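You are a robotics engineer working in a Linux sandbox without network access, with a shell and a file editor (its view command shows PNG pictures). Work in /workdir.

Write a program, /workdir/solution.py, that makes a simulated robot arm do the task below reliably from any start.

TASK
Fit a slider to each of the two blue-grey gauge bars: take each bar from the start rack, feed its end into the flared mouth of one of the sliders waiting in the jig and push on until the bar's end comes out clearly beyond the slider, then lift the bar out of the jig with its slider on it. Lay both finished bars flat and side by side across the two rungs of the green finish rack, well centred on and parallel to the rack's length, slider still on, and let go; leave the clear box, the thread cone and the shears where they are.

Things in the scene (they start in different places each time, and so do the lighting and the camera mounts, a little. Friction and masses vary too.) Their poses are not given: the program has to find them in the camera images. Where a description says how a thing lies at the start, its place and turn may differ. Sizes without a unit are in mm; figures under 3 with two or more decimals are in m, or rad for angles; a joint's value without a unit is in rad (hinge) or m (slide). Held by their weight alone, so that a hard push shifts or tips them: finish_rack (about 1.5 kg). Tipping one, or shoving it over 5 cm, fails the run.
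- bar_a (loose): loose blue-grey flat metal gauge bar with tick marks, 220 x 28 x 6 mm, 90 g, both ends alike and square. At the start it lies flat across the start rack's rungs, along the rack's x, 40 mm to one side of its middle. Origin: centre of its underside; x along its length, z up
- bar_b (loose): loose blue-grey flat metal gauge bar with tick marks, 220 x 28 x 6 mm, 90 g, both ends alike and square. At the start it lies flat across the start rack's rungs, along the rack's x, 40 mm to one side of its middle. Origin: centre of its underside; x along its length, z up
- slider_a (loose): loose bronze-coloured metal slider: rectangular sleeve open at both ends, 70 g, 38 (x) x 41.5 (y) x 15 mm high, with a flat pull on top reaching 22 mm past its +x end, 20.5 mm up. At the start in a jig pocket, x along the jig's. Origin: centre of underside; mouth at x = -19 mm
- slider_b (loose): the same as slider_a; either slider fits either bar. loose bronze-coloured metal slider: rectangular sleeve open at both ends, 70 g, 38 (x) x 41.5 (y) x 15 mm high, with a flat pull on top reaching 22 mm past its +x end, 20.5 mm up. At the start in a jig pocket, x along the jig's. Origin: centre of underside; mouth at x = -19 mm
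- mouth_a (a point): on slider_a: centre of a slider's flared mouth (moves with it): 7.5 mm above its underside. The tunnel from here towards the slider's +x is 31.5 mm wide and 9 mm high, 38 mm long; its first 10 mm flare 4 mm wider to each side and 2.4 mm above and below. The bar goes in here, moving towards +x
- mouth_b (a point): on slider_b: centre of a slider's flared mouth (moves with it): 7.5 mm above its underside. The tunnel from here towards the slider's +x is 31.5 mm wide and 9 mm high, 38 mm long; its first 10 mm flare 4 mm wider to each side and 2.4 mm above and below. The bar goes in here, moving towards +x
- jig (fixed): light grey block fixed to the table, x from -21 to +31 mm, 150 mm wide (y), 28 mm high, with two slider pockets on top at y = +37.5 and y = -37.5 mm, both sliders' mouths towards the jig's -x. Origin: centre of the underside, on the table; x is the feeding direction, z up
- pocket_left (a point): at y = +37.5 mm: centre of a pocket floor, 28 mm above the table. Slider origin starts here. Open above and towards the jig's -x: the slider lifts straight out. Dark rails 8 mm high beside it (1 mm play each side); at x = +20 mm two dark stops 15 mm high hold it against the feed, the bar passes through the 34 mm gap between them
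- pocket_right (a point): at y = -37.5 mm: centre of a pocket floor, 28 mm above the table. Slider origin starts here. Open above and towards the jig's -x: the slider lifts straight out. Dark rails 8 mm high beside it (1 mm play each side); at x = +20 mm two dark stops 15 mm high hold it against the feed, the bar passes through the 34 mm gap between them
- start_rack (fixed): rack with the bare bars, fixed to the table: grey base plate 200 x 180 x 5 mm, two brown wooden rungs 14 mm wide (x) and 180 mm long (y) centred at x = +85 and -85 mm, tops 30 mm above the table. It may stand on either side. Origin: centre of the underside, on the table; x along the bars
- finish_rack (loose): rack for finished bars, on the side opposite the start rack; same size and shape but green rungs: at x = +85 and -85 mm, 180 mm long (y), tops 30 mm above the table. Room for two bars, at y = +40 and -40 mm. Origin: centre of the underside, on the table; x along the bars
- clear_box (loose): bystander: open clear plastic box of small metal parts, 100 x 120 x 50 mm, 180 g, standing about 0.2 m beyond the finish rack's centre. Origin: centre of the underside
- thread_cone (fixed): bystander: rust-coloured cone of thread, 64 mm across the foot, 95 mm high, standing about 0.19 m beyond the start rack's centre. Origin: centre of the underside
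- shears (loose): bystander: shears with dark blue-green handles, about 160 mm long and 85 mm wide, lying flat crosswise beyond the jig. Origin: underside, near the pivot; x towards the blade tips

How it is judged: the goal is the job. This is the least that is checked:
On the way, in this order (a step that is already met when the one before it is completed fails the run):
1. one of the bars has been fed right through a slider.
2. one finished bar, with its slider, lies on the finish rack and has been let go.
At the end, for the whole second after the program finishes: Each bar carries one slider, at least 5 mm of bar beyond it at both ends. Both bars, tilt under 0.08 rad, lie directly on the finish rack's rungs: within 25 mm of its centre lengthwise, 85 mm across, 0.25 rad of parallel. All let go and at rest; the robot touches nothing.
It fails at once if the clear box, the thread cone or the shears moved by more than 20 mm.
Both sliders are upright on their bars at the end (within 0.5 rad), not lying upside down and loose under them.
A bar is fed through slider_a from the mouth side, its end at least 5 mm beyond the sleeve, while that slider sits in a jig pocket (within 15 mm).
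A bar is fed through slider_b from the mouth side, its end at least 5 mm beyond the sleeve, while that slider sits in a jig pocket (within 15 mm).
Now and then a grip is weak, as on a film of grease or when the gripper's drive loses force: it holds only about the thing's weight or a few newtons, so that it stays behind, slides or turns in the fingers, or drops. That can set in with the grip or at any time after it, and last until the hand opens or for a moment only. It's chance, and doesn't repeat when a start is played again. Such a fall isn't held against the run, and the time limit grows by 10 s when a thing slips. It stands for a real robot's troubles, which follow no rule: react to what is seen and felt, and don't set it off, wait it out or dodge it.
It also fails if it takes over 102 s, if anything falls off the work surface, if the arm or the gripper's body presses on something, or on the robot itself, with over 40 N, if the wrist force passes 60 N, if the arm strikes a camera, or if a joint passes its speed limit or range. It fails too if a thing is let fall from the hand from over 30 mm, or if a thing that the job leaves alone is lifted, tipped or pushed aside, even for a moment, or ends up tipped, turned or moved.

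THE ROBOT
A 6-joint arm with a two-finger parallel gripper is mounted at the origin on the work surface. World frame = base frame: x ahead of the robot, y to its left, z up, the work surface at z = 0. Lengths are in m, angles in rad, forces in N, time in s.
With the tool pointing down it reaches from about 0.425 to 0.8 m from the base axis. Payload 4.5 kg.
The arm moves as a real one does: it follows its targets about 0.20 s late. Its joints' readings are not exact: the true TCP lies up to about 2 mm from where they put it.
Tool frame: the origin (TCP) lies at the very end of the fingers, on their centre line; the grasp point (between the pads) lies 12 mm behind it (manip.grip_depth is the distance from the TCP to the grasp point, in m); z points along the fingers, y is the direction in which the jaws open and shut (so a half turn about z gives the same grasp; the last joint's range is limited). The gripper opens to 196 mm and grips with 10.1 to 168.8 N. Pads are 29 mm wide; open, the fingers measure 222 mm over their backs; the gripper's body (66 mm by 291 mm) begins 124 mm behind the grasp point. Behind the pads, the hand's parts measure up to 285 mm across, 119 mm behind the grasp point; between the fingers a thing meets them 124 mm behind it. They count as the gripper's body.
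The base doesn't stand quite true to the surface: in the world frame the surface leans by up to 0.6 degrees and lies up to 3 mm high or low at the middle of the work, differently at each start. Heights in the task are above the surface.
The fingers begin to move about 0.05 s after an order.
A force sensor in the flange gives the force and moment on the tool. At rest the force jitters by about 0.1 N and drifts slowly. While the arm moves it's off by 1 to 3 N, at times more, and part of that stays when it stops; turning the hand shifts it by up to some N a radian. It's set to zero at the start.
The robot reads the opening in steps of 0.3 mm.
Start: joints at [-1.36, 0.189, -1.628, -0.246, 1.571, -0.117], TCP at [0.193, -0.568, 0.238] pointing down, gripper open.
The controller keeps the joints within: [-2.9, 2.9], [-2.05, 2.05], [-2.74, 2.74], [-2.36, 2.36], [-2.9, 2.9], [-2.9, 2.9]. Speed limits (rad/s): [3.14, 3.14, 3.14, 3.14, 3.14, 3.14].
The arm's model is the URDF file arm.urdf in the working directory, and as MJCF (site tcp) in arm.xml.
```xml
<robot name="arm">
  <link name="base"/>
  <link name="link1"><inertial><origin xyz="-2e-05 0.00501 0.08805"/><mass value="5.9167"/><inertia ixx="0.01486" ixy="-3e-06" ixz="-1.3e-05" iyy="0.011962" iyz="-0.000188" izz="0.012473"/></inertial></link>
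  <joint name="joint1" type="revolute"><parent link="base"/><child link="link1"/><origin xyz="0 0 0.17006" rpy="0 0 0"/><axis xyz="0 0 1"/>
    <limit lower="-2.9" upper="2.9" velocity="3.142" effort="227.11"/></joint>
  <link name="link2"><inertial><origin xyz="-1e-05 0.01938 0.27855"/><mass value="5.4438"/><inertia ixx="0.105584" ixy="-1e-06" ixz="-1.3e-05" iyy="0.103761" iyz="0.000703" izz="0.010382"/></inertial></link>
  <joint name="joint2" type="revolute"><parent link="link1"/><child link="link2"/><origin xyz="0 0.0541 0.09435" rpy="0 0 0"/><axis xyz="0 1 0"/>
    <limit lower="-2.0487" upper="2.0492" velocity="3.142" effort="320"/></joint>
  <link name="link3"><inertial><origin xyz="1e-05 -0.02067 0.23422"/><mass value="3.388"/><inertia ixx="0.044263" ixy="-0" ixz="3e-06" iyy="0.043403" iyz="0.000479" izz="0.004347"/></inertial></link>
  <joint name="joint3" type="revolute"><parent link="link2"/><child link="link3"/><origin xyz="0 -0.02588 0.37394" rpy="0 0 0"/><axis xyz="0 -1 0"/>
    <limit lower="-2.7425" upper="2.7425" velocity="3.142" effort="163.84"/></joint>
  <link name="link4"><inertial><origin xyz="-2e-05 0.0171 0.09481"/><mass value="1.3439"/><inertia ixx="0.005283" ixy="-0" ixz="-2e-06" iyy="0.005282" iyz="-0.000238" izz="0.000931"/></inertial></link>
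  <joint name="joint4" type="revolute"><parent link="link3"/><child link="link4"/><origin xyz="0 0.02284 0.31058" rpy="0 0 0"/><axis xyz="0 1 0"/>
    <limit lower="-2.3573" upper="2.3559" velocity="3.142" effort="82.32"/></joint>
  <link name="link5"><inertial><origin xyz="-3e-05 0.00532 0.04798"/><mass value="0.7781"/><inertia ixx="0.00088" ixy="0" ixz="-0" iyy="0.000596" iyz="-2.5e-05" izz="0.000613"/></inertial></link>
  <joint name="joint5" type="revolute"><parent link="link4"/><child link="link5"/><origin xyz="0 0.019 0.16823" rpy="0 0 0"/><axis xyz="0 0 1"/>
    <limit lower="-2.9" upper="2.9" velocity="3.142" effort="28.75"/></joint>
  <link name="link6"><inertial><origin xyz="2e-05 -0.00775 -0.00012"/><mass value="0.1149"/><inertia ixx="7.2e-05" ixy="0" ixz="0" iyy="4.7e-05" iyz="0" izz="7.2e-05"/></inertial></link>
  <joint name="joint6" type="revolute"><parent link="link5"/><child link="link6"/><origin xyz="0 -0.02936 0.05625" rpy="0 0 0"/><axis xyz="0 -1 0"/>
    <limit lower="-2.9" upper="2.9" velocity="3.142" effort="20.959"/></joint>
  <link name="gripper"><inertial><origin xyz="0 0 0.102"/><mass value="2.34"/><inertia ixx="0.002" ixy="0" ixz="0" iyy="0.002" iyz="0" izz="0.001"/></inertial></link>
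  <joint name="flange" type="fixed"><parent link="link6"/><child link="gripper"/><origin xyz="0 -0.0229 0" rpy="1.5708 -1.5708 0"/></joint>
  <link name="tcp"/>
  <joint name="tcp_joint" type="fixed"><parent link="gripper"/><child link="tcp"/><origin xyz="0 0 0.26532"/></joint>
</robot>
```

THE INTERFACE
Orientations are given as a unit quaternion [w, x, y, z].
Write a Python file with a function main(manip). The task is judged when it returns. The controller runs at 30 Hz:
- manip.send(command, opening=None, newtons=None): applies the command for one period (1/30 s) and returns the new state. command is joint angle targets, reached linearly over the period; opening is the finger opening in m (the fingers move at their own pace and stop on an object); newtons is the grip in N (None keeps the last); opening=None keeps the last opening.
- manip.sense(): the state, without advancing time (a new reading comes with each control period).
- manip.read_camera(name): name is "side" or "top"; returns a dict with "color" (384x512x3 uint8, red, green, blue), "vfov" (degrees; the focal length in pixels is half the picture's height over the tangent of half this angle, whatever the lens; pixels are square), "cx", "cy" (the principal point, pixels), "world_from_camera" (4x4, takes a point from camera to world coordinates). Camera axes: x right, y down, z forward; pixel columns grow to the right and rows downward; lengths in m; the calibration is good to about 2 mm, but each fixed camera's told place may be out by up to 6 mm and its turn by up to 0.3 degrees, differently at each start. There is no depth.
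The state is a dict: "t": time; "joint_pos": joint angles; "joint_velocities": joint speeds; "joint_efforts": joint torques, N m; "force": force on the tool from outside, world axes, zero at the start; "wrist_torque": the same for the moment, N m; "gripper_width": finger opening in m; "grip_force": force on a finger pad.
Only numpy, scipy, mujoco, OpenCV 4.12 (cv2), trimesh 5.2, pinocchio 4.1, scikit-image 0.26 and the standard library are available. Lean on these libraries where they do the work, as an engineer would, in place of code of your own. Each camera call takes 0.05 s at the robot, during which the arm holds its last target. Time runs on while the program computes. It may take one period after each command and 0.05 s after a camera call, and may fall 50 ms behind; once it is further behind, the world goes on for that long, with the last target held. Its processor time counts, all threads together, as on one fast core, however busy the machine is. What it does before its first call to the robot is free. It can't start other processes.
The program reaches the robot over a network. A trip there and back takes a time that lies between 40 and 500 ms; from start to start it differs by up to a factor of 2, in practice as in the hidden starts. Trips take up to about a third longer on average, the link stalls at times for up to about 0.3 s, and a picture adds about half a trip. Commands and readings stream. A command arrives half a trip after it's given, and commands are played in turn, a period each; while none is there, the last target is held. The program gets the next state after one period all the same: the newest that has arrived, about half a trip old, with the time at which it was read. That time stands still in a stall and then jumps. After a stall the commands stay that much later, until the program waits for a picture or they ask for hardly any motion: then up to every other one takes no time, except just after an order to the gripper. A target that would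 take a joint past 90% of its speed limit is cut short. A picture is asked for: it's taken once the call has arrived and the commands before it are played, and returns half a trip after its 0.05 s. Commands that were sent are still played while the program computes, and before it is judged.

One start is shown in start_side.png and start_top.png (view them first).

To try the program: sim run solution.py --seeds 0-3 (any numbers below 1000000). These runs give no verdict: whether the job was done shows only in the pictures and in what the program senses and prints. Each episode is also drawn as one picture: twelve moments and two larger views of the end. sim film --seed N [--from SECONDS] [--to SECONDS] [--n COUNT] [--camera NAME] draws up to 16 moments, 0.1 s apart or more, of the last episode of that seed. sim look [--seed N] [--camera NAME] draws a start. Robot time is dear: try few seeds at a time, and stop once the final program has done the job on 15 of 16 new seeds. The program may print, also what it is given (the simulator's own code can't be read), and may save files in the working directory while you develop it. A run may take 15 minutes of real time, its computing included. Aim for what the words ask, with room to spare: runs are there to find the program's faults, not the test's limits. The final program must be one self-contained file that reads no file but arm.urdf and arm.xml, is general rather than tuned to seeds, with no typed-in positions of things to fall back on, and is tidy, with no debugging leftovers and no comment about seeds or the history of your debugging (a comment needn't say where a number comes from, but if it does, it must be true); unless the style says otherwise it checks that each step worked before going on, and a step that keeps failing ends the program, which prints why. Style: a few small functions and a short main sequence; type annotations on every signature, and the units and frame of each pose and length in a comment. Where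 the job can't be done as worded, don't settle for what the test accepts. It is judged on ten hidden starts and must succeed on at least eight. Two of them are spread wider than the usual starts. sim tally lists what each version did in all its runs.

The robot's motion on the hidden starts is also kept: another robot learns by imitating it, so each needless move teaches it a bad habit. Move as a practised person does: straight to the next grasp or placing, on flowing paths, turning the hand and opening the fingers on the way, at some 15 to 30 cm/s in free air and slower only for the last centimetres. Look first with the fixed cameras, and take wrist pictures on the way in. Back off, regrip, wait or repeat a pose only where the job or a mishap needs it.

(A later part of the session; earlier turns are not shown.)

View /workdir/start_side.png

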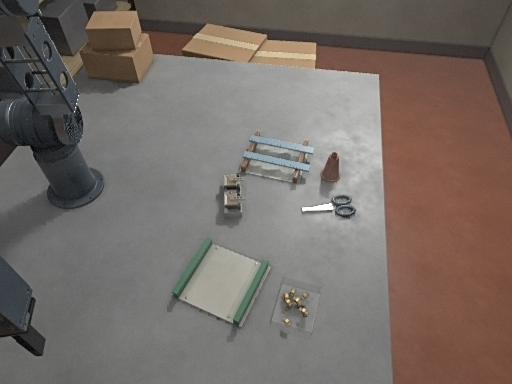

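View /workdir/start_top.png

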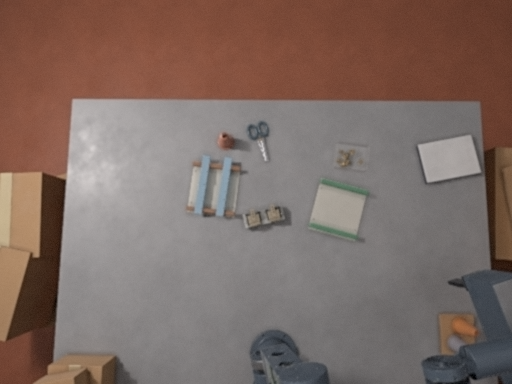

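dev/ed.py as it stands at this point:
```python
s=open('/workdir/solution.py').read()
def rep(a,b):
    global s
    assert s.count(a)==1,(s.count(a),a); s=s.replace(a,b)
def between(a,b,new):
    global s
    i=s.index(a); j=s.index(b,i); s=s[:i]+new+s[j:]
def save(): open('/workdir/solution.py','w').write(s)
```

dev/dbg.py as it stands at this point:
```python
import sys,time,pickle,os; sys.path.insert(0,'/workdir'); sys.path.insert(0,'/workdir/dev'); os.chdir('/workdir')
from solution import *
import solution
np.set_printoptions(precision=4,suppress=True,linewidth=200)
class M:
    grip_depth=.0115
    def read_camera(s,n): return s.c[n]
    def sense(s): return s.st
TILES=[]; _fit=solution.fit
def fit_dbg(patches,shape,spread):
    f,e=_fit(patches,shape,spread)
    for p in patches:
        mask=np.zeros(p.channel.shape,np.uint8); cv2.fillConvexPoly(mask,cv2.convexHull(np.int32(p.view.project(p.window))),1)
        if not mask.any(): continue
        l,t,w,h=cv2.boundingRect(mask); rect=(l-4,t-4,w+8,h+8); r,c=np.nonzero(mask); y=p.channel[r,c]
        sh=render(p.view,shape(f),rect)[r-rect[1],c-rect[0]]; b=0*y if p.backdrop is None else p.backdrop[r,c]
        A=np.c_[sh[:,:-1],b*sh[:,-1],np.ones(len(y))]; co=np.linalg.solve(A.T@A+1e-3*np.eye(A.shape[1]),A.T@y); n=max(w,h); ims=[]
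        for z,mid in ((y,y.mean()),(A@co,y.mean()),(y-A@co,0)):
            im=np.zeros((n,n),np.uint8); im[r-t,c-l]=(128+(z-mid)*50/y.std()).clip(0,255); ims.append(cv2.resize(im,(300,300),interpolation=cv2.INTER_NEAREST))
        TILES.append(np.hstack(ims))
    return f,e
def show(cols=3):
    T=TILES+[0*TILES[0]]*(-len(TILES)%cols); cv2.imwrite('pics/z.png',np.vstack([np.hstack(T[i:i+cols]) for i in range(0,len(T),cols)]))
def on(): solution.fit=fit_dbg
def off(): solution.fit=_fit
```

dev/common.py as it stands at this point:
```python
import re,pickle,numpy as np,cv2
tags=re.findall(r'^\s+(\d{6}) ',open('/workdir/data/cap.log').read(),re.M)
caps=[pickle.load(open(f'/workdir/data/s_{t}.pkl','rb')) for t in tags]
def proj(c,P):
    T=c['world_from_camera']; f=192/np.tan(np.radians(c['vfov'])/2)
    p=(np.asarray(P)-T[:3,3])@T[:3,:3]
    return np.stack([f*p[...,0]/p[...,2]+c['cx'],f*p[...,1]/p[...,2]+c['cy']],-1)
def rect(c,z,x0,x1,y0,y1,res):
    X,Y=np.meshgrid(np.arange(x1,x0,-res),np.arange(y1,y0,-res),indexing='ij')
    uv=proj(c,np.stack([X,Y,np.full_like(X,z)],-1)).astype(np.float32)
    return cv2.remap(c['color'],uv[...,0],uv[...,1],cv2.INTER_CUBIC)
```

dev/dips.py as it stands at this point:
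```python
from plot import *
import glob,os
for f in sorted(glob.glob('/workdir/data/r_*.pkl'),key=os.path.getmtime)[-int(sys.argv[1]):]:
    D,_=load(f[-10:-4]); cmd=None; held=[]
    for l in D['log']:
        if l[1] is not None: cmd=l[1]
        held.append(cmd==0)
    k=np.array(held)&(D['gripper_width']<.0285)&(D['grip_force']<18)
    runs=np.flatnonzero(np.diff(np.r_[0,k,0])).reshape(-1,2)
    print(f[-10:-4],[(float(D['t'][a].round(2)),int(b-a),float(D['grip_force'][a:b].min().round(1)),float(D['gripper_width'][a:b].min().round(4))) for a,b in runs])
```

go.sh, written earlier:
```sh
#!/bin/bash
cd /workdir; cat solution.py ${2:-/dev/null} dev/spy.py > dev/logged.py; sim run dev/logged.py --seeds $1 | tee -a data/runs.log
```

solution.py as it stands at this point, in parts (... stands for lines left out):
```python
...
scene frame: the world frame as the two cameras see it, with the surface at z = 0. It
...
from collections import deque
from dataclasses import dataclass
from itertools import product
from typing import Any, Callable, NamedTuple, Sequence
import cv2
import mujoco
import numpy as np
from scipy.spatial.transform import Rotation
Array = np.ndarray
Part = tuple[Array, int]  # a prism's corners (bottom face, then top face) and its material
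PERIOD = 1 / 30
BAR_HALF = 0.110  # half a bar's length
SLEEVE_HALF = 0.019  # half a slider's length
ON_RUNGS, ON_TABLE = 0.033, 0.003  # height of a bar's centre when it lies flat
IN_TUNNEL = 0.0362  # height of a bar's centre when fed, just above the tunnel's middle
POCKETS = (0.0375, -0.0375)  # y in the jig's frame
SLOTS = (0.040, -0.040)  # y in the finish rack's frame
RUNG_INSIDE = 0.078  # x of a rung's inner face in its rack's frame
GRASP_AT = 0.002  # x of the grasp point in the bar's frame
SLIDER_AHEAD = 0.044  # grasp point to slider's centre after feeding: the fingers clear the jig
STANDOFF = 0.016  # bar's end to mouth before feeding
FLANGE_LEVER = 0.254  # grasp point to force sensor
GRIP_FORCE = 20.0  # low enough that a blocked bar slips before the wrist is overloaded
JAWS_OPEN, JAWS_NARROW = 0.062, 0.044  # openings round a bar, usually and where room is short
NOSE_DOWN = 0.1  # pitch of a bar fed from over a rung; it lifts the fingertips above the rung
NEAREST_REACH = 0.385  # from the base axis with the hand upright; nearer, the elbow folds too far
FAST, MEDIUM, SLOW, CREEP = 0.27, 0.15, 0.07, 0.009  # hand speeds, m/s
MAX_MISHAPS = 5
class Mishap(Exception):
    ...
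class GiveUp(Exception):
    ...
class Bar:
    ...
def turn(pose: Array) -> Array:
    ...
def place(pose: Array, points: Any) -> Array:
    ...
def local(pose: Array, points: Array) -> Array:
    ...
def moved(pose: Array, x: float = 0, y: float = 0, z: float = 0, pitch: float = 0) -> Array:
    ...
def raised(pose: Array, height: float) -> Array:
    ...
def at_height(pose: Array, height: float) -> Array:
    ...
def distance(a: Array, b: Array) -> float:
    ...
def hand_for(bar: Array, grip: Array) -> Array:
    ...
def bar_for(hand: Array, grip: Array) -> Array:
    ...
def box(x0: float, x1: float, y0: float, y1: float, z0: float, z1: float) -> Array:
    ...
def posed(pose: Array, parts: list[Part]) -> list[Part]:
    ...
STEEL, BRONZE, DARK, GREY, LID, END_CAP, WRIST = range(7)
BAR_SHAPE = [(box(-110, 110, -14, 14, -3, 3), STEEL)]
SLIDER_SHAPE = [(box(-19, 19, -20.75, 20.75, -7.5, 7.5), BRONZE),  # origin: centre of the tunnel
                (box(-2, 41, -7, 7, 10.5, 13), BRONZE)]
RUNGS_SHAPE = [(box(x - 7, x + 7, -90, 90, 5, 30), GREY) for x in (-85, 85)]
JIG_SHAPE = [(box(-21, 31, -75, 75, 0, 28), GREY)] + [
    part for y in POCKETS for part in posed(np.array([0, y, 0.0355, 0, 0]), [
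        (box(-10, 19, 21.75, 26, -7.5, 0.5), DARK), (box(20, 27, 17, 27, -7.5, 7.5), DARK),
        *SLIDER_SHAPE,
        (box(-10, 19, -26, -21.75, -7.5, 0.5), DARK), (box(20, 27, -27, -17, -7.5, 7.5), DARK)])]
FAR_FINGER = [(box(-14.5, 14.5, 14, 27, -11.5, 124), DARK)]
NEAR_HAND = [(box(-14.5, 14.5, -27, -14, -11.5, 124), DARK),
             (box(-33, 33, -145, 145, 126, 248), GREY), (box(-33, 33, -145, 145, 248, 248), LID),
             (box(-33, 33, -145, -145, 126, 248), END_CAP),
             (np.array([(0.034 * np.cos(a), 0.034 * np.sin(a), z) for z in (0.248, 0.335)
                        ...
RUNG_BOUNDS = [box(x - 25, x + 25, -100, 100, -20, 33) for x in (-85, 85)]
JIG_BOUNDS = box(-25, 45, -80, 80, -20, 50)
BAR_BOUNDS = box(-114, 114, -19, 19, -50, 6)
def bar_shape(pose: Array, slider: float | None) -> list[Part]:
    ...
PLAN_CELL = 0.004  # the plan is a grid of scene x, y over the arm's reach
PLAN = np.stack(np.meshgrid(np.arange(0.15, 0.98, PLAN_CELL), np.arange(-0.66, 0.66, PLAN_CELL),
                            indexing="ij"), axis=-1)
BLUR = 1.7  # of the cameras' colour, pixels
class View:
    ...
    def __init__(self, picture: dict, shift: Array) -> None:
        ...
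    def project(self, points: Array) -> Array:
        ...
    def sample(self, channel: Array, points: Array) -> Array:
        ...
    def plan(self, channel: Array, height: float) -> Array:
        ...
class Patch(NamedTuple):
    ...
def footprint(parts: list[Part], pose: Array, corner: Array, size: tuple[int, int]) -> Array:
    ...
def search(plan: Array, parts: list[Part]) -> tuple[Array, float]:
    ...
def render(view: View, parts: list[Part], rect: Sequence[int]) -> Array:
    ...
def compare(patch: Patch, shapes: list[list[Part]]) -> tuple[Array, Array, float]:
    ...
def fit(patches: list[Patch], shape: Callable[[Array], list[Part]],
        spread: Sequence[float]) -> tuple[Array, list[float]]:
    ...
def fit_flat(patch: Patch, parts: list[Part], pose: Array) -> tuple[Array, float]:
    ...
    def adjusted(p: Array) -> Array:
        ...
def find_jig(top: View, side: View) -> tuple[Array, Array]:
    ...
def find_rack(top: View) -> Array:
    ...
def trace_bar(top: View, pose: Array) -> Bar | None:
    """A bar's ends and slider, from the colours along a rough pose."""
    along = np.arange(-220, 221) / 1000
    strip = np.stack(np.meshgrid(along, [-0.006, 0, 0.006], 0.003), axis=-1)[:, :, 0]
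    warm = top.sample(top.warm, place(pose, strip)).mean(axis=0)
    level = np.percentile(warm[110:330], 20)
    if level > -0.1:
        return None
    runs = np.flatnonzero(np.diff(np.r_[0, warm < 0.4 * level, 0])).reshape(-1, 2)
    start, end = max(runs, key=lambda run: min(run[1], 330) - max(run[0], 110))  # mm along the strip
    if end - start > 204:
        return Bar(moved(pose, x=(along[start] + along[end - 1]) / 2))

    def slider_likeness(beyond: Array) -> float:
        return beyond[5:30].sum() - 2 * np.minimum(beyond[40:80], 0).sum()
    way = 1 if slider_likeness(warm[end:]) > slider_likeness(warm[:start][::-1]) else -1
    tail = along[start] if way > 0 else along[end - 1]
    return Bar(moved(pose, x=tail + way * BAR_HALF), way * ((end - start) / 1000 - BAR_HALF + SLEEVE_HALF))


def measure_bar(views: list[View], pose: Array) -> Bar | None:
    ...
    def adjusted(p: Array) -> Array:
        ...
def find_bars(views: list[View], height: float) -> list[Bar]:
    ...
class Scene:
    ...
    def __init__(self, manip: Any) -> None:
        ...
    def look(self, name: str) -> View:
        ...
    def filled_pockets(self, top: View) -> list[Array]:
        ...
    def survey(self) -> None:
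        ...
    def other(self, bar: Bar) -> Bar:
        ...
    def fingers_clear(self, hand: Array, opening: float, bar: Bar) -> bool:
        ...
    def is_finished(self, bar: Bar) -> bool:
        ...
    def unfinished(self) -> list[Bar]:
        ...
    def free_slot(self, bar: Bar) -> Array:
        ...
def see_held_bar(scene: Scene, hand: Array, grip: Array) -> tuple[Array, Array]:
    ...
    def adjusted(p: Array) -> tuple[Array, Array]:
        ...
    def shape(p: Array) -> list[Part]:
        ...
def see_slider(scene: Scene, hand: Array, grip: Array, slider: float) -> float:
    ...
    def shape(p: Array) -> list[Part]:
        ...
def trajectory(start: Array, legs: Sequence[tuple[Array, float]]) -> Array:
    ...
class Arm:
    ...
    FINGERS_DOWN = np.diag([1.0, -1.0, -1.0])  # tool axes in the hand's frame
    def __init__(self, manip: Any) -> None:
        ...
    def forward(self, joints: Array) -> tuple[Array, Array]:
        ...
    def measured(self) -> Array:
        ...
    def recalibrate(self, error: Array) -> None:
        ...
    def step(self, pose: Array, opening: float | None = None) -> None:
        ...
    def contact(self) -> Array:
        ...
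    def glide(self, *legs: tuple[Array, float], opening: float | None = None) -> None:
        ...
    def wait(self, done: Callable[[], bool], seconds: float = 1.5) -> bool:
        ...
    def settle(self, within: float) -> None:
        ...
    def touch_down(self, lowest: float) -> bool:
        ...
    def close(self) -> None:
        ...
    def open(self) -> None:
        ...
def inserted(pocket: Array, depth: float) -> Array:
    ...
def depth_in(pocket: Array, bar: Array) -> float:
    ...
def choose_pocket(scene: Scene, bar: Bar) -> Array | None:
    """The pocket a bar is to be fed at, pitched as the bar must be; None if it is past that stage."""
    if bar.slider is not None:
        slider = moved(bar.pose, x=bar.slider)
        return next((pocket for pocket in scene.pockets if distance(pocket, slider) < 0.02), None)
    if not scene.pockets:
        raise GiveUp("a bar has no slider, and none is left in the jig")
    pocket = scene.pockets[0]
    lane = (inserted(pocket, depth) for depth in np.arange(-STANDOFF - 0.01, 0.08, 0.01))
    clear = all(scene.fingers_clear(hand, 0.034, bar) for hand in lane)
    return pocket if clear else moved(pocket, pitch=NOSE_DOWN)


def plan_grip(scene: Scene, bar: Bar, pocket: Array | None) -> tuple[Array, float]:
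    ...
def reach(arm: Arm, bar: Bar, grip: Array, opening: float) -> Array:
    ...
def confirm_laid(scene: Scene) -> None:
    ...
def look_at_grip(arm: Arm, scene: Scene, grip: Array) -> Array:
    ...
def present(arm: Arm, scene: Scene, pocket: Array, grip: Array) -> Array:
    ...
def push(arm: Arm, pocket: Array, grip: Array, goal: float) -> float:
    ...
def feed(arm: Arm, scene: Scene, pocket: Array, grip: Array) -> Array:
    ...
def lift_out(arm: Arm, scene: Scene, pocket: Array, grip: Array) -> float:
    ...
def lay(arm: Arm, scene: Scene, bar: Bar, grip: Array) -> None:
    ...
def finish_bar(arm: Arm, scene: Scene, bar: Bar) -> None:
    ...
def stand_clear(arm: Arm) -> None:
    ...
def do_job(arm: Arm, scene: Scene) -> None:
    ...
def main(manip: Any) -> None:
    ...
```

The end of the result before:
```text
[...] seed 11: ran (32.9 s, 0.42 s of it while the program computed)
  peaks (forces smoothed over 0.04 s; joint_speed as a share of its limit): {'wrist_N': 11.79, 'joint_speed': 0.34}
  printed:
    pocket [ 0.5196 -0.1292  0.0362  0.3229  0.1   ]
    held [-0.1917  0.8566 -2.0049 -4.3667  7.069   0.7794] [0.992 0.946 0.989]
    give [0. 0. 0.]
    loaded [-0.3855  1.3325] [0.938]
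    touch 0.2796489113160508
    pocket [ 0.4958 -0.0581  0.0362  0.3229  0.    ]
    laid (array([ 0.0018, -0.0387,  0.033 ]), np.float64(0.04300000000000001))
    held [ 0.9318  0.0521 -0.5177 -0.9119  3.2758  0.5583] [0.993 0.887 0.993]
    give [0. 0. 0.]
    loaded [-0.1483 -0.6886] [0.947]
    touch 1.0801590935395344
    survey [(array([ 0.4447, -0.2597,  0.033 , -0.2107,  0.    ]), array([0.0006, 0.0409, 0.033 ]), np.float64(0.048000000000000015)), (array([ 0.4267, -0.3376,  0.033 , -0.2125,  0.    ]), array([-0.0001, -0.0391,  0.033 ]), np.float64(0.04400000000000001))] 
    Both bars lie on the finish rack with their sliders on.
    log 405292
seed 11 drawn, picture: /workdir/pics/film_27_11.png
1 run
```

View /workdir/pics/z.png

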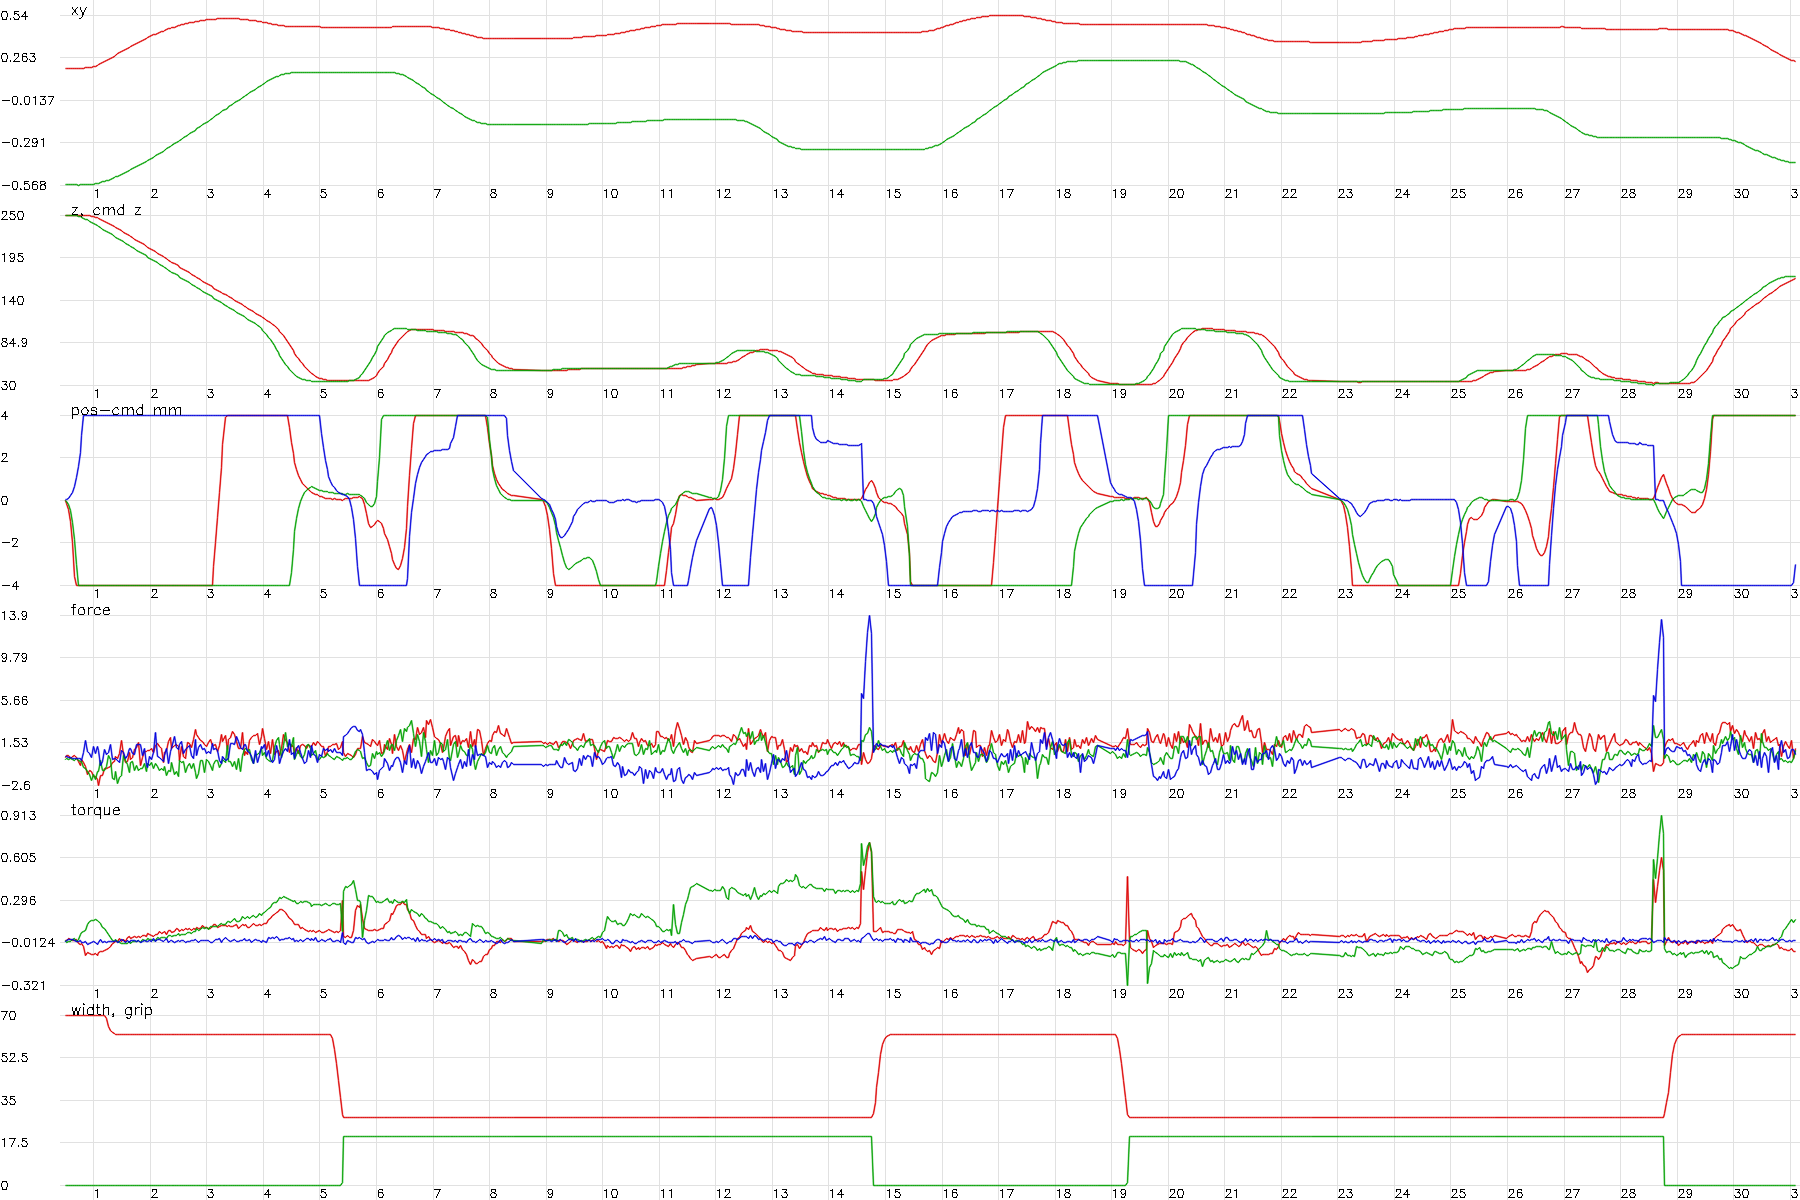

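```bash
cd /workdir/dev; python - <<'E'
from ed import *
rep("np.arange(-STANDOFF - 0.01, 0.08, 0.01)","np.arange(-STANDOFF - 0.01, 0.09, 0.01)")
rep("end - start > 204","end - start > 196")
save()
E
cd ..; mkdir -p data/look; time (for s in $(seq 100 199); do f=$(sim look --seed $s --camera top | awk '{print $2}'); mv $f data/look/top_$s.png; done)
cat > dev/t8.py <<'E'
from dbg import *
from common import caps
from scipy.spatial.transform import Rotation
import glob
T=np.eye(4); T[:3,:3]=Rotation.from_matrix([c['top']['world_from_camera'][:3,:3] for c in caps]).mean().as_matrix(); T[:3,3]=np.mean([c['top']['world_from_camera'][:3,3] for c in caps],0)
m=M(); rows=[]; E=[]
_f=solution.fit
def f(*a):
    r=_f(*a); E.append(r[1][0]); return r
solution.fit=f
for fn in sorted(glob.glob('data/look/top_*.png')):
    c=dict(caps[0]['top'],color=cv2.imread(fn)[...,::-1].copy(),world_from_camera=T); m.c={'top':c,'side':c}; E.clear()
    try:
        sc=Scene(m); o=[]; n=len(sc.pockets); hue=[sc.first['top'].sample(sc.first['top'].hue,place(p,box(-10,10,-10,10,7,7)[None])).mean() for p in sc.pockets]
        assert n==2 and all(b.slider is None for b in sc.bars) and .07<distance(sc.bars[0].pose,sc.bars[1].pose)<.095,(n,sc.bars)
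        for b in sc.unfinished():
            p=choose_pocket(sc,b); g,op=plan_grip(sc,b,p); o+=[p[4],g[4]+p[4]]; sc.pockets.pop(0); b.pose=sc.free_slot(b); b.slider=.046
            assert op==JAWS_OPEN and g[0]==GRASP_AT
        rows.append(np.r_[int(fn[-7:-4]),sc.jig[[0,1,3]],sc.rack[[0,1,3]],sc.start_rack[[0,1,3]],o,E[0],E[2],min(E[3:]),min(hue)])
    except (GiveUp,AssertionError) as e: print(fn,repr(e),E)
R=np.array(rows); np.set_printoptions(precision=2); print(len(R)); print(R.min(0)); print(R.max(0)); print(R[(R[:,10]>0)|(R[:,12]>0)|(R[:,11]>.08)|(R[:,13]>.08)|(R[:,14]<.93)|(R[:,17]<.15)])
E
OMP_NUM_THREADS=1 python dev/t8.py
```

```text
100
[100.     0.47  -0.14  -0.6    0.4   -0.43  -0.31   0.36  -0.43  -0.31   0.     0.     0.     0.     0.93   0.93   0.91   0.16]
[199.     0.72   0.15   0.52   0.64   0.45   0.31   0.64   0.43   0.33   0.1    0.15   0.1    0.13   0.99   0.99   0.97   0.25]
[[106.     0.48  -0.03   0.14   0.59   0.19  -0.15   0.54  -0.32   0.     0.     0.15   0.     0.1    0.99   0.96   0.96   0.19]
 [113.     0.62  -0.13   0.06   0.53  -0.32  -0.19   0.37   0.29   0.09   0.1    0.     0.     0.     0.99   0.97   0.96   0.18]
 [117.     0.57   0.05  -0.3    0.4   -0.41  -0.06   0.52   0.26  -0.06   0.     0.     0.1    0.     0.99   0.97   0.95   0.22]
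 [121.     0.47   0.14   0.47   0.47  -0.32  -0.04   0.46   0.4    0.08   0.     0.07   0.     0.12   0.99   0.97   0.94   0.2 ]
 [132.     0.49   0.05  -0.08   0.5    0.35   0.3    0.46  -0.29   0.28   0.     0.08   0.     0.13   0.99   0.96   0.95   0.19]
 [137.     0.72   0.03  -0.21   0.55  -0.4   -0.07   0.5    0.22   0.11   0.     0.     0.1    0.     0.99   0.98   0.94   0.2 ]
 [148.     0.5   -0.01   0.47   0.47   0.3   -0.12   0.58  -0.21   0.14   0.     0.09   0.     0.     0.99   0.94   0.97   0.19]
 [151.     0.5   -0.03  -0.16   0.6    0.19   0.22   0.49  -0.41   0.08   0.     0.06   0.     0.09   0.99   0.98   0.95   0.17]
 [182.     0.6   -0.14   0.08   0.51   0.23  -0.13   0.44  -0.31  -0.1    0.     0.     0.1    0.     0.99   0.96   0.96   0.19]
 [188.     0.69   0.02   0.47   0.49   0.43  -0.09   0.54  -0.19   0.09   0.     0.     0.1    0.     0.99   0.98   0.95   0.21]
 [197.     0.66   0.09  -0.27   0.61  -0.25  -0.27   0.6    0.28   0.07   0.     0.     0.1    0.     0.99   0.97   0.95   0.18]]

real	4m25.246s
user	0m4.279s
sys	0m1.031s
```

```bash
cd /workdir; dev/go.sh 106,113,137,188 | cut -c1-260; cd dev; python dips.py 4
```

```text
seed 106: ran (34.52 s, 0.5 s of it while the program computed)
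  peaks (forces smoothed over 0.04 s; joint_speed as a share of its limit): {'wrist_N': 17.32, 'joint_speed': 0.25}
  printed:
    pocket [0.475  0.0107 0.0362 0.1041 0.    ]
    held [ 1.1772 -5.7566  0.1936  3.0234  6.2172  0.3014] [0.992 0.798 0.977]
    give [0. 0. 0.]
    loaded [2.8812 0.8059] [0.936]
    touch 3.899839629169545
    pocket [ 0.4828 -0.0639  0.0362  0.1041  0.    ]
    laid (array([0.0017, 0.0401, 0.033 ]), np.float64(0.04999999999999999))
    held [ 0.8789  0.8658  0.026  -2.342   3.9301  0.5436] [0.99  0.775 0.99 ]
    give [0. 0. 0.]
    loaded [ 1.9615 -1.2055] [0.937]
    touch 3.4458822713970374
    survey [(array([ 0.6065,  0.2275,  0.033 , -0.1992,  0.    ]), array([0.0001, 0.0396, 0.033 ]), np.float64(0.05199999999999999)), (array([ 0.5917,  0.1495,  0.033 , -0.1878,  0.    ]), array([ 0.0002, -0.0399,  0.033 ]), np.float64(0.047000000000000014))] 
    Both bars lie on the finish rack with their sliders on.
    log 402442
seed 113: ran (42.98 s, 0.6 s of it while the program computed)
  peaks (forces smoothed over 0.04 s; joint_speed as a share of its limit): {'wrist_N': 14.21, 'joint_speed': 0.2}
  printed:
    pocket [ 0.6307 -0.1504  0.0362  0.0467  0.1   ]
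    held [ 0.4893  1.7646 -0.0641  1.5557  2.9476 -0.0553] [0.993 0.971 0.994]
    give [0. 0. 0.]
    loaded [-0.0851  0.0872] [0.94]
    touch -2.171123308062385
    pocket [ 0.6272 -0.0755  0.0362  0.0467  0.    ]
    laid (array([-0.0005, -0.0399,  0.033 ]), np.float64(0.04999999999999999))
    22.5 s: the bar has slipped out of the fingers
    survey [(array([0.3691, 0.3502, 0.033 , 0.0694, 0.    ]), array([-0.2846,  0.6102,  0.033 ]), None), (array([ 0.5217, -0.3437,  0.033 , -0.1945,  0.    ]), array([ 0.0006, -0.0405,  0.033 ]), np.float64(0.05199999999999999))] 1
    pocket [ 0.6272 -0.0755  0.0362  0.0467  0.    ]
    laid (array([-0.0005, -0.04  ,  0.033 ]), np.float64(0.04999999999999999))
    held [ 0.8469  0.3809  0.7546 -1.153  -1.2317 -0.0656] [0.994 0.921 0.99 ]
    give [0. 0. 0.]
    loaded [1.2579 0.6168] [0.964]
    touch -1.4566540416797793
    survey [(array([ 0.539 , -0.2658,  0.033 , -0.1892,  0.    ]), array([0.0024, 0.0393, 0.033 ]), np.float64(0.047000000000000014)), (array([ 0.5219, -0.3432,  0.033 , -0.1912,  0.    ]), array([ 0.0007, -0.0399,  0.033 ]), np.float64(0.05199999999999999))] 
    Both bars lie on the finish rack with their sliders on.
    log 418088
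seed 137: ran (35.18 s, 0.44 s of it while the program computed)
  peaks (forces smoothed over 0.04 s; joint_speed as a share of its limit): {'wrist_N': 11.83, 'joint_speed': 0.19}
  printed:
    pocket [ 0.6937  0.0065  0.0362 -0.2383  0.    ]
    held [ 0.043  -1.4037 -0.6106 -1.8315  4.6517  0.2706] [0.993 0.781 0.974]
    give [0. 0. 0.]
    loaded [0.8958 1.8262] [0.956]
    touch 1.8742216582444058
    pocket [ 0.7114  0.0794  0.0362 -0.2383  0.1   ]
    laid (array([ 0.0026, -0.0391,  0.033 ]), np.float64(0.04500000000000001))
    held [-0.9808  0.6404 -1.1941  0.6032  3.4401  0.1388] [0.994 0.79  0.948]
    give [0. 0. 0.]
    loaded [0.0734 1.9656] [0.921]
    touch 1.0782048291389374
    survey [(array([ 0.5138, -0.4319,  0.033 , -0.0943,  0.    ]), array([ 0.0016, -0.0395,  0.033 ]), np.float64(0.04600000000000001)), (array([ 0.5213, -0.3526,  0.033 , -0.0962,  0.    ]), array([0.0017, 0.0402, 0.033 ]), np.float64(0.047000000000000014))] 
    Both bars lie on the finish rack with their sliders on.
    log 403875
seed 188: ran (32.79 s, 0.46 s of it while the program computed)
  peaks (forces smoothed over 0.04 s; joint_speed as a share of its limit): {'wrist_N': 12.31, 'joint_speed': 0.24}
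  printed:
    pocket [0.67   0.0422 0.0362 0.4335 0.    ]
    held [ 0.1305 -1.528   0.7561 -3.6477  4.2731  0.5779] [0.99  0.896 0.988]
    give [0. 0. 0.]
    loaded [-0.3525  1.501 ] [0.958]
    touch 5.497203657326422
    pocket [ 0.7015 -0.0259  0.0362  0.4335  0.1   ]
    laid (array([0.0006, 0.0412, 0.033 ]), np.float64(0.04400000000000001))
    held [ 2.294   1.7984  0.2131 -2.6756  5.3022  0.2684] [0.993 0.888 0.987]
    give [0. 0. 0.]
    loaded [-0.0021  5.0896] [0.968]
    touch 8.24647341238708
    survey [(array([ 0.4905,  0.3798,  0.033 , -0.1286,  0.    ]), array([-0.0007, -0.0423,  0.033 ]), np.float64(0.04600000000000001)), (array([ 0.501 ,  0.4603,  0.033 , -0.1358,  0.    ]), array([-0.0002,  0.0388,  0.033 ]), np.float64(0.04600000000000001))
    Both bars lie on the finish rack with their sliders on.
    log 424915
seed 106 drawn, picture: /workdir/pics/film_31_106.png
seed 113 drawn, picture: /workdir/pics/film_31_113.png
seed 137 drawn, picture: /workdir/pics/film_31_137.png
seed 188 drawn, picture: /workdir/pics/film_31_188.png
4 run
402442 []
424915 []
403875 []
418088 [(21.93, 19, 0.0, 0.0112)]
```

```bash
cd /workdir; cat > dev/injA.py <<'E'

_n={'see':0,'lay':0}
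_see,_lay=see_held_bar,lay
def see_held_bar(*a):
    _n['see']+=1
    if _n['see']==1: raise Mishap('staged: bare bar set down')
    return _see(*a)
def lay(arm,scene,bar,grip):
    _n['lay']+=1
    if _n['lay']!=2: return _lay(arm,scene,bar,grip)
    spot=moved(scene.jig,x=-.17,z=.026); spot[3]+=.3; spot[4]=.15; h=hand_for(spot,grip)
    arm.glide((at_height(arm.target,.08),MEDIUM),(at_height(h,.08),FAST),(h,SLOW)); arm.settle(.002)
    raise Mishap('staged: finished bar left on the table')
E
cat > dev/injB.py <<'E'

_n={'see':0,'lay':0}
_see,_lay=see_held_bar,lay
def see_held_bar(*a):
    global SLIDER_AHEAD
    _n['see']+=1; e,g=_see(*a)
    if _n['see']==1: g=g+[0,0,-.0055,0,0]
    if _n['see']==3: SLIDER_AHEAD=.072
    return e,g
def lay(arm,scene,bar,grip):
    global SLIDER_AHEAD
    _n['lay']+=1; SLIDER_AHEAD=.044
    if _n['lay']==2: bar.slider=.046
    return _lay(arm,scene,bar,grip)
E
dev/go.sh 4 dev/injA.py | cut -c1-260;  dev/go.sh 7 dev/injB.py | cut -c1-260
```

```text
seed 4: stopped at 12.08 s: the force at the wrist passed 60 N (12.08 s, 0.15 s of it while the program computed)
  peaks (forces smoothed over 0.04 s; joint_speed as a share of its limit): {'wrist_N': 61.15, 'joint_speed': 0.23}
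  printed:
    pocket [ 0.6806 -0.1203  0.0362  0.1293  0.    ]
    12.0 s: staged: bare bar set down
    log 413203
seed 4 drawn, picture: /workdir/pics/film_32_4.png
1 run
seed 7: ran (65.01 s, 1.23 s of it while the program computed)
  peaks (forces smoothed over 0.04 s; joint_speed as a share of its limit): {'wrist_N': 21.83, 'joint_speed': 0.21}
  printed:
    pocket [0.6174 0.0225 0.0362 0.2161 0.    ]
    held [-0.4347  0.4656 -1.0265 -1.163   5.6439  0.4638] [0.993 0.934 0.988]
    blocked [-11.6816  -0.3575   3.3119] -0.2415107662054743 [-0.125  -0.0001 -0.0067]
    give [0.  0.  0.2]
    held [-0.9313 -0.2757 -2.6185  0.8838  4.8806  0.1711] [0.99  0.92  0.985]
    give [0. 0. 0.]
    loaded [-0.7258 -6.7513] [0.892]
    touch 6.327334676590687
    pocket [ 0.6335 -0.0508  0.0362  0.2161  0.    ]
    laid (array([0.0003, 0.0407, 0.033 ]), np.float64(0.048000000000000015))
    held [-0.0531  0.6407 -2.371   0.3591  4.509   0.3541] [0.991 0.934 0.987]
    give [0. 0. 0.]
    loaded [-0.6651 -1.7666] [0.963]
    touch 4.203746217183696
    survey [(array([0.5017, 0.2492, 0.033 , 0.2172, 0.    ]), array([-0.0027, -0.0397,  0.033 ]), np.float64(0.07600000000000001)), (array([0.4882, 0.328 , 0.033 , 0.2099, 0.    ]), array([-0.0002,  0.0402,  0.033 ]), np.float64(0.049000000000000016))] 0
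    pocket None
    laid None
    36.1 s: the finished bar does not lie properly on the rack
    survey [(array([0.5011, 0.2493, 0.033 , 0.2161, 0.    ]), array([-0.0033, -0.0396,  0.033 ]), np.float64(0.07700000000000001)), (array([0.4882, 0.328 , 0.033 , 0.2071, 0.    ]), array([-0.0003,  0.0402,  0.033 ]), np.float64(0.049000000000000016))] 0
    pocket None
    laid None
    42.1 s: the finished bar does not lie properly on the rack
    survey [(array([0.5013, 0.249 , 0.033 , 0.2068, 0.    ]), array([-0.0032, -0.0398,  0.033 ]), np.float64(0.07600000000000001)), (array([0.4882, 0.328 , 0.033 , 0.2101, 0.    ]), array([-0.0003,  0.0401,  0.033 ]), np.float64(0.049000000000000016))] 0
    pocket None
    laid None
    48.3 s: the finished bar does not lie properly on the rack
    survey [(array([0.5016, 0.2493, 0.0335, 0.2196, 0.0948]), array([-0.0028, -0.0396,  0.0335]), np.float64(0.07700000000000001)), (array([0.4883, 0.328 , 0.033 , 0.2083, 0.    ]), array([-0.0002,  0.0401,  0.033 ]), np.float64(0.049000000000000016))] 0
    pocket None
    laid None
    54.2 s: the finished bar does not lie properly on the rack
    survey [(array([0.5016, 0.2491, 0.033 , 0.2127, 0.    ]), array([-0.0029, -0.0398,  0.033 ]), np.float64(0.07600000000000001)), (array([0.4882, 0.3278, 0.033 , 0.2064, 0.    ]), array([-0.0004,  0.04  ,  0.033 ]), np.float64(0.049000000000000016))] 0
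    pocket None
    laid None
    60.1 s: the finished bar does not lie properly on the rack
    survey [(array([0.5014, 0.2491, 0.0338, 0.2188, 0.081 ]), array([-0.003 , -0.0397,  0.0338]), np.float64(0.07700000000000001)), (array([0.4882, 0.328 , 0.033 , 0.2073, 0.    ]), array([-0.0003,  0.0401,  0.033 ]), np.float64(0.049000000000000016))] 0
    Stopped: too many mishaps.
    log 394110
seed 7 drawn, picture: /workdir/pics/film_33_7.png
1 run
```

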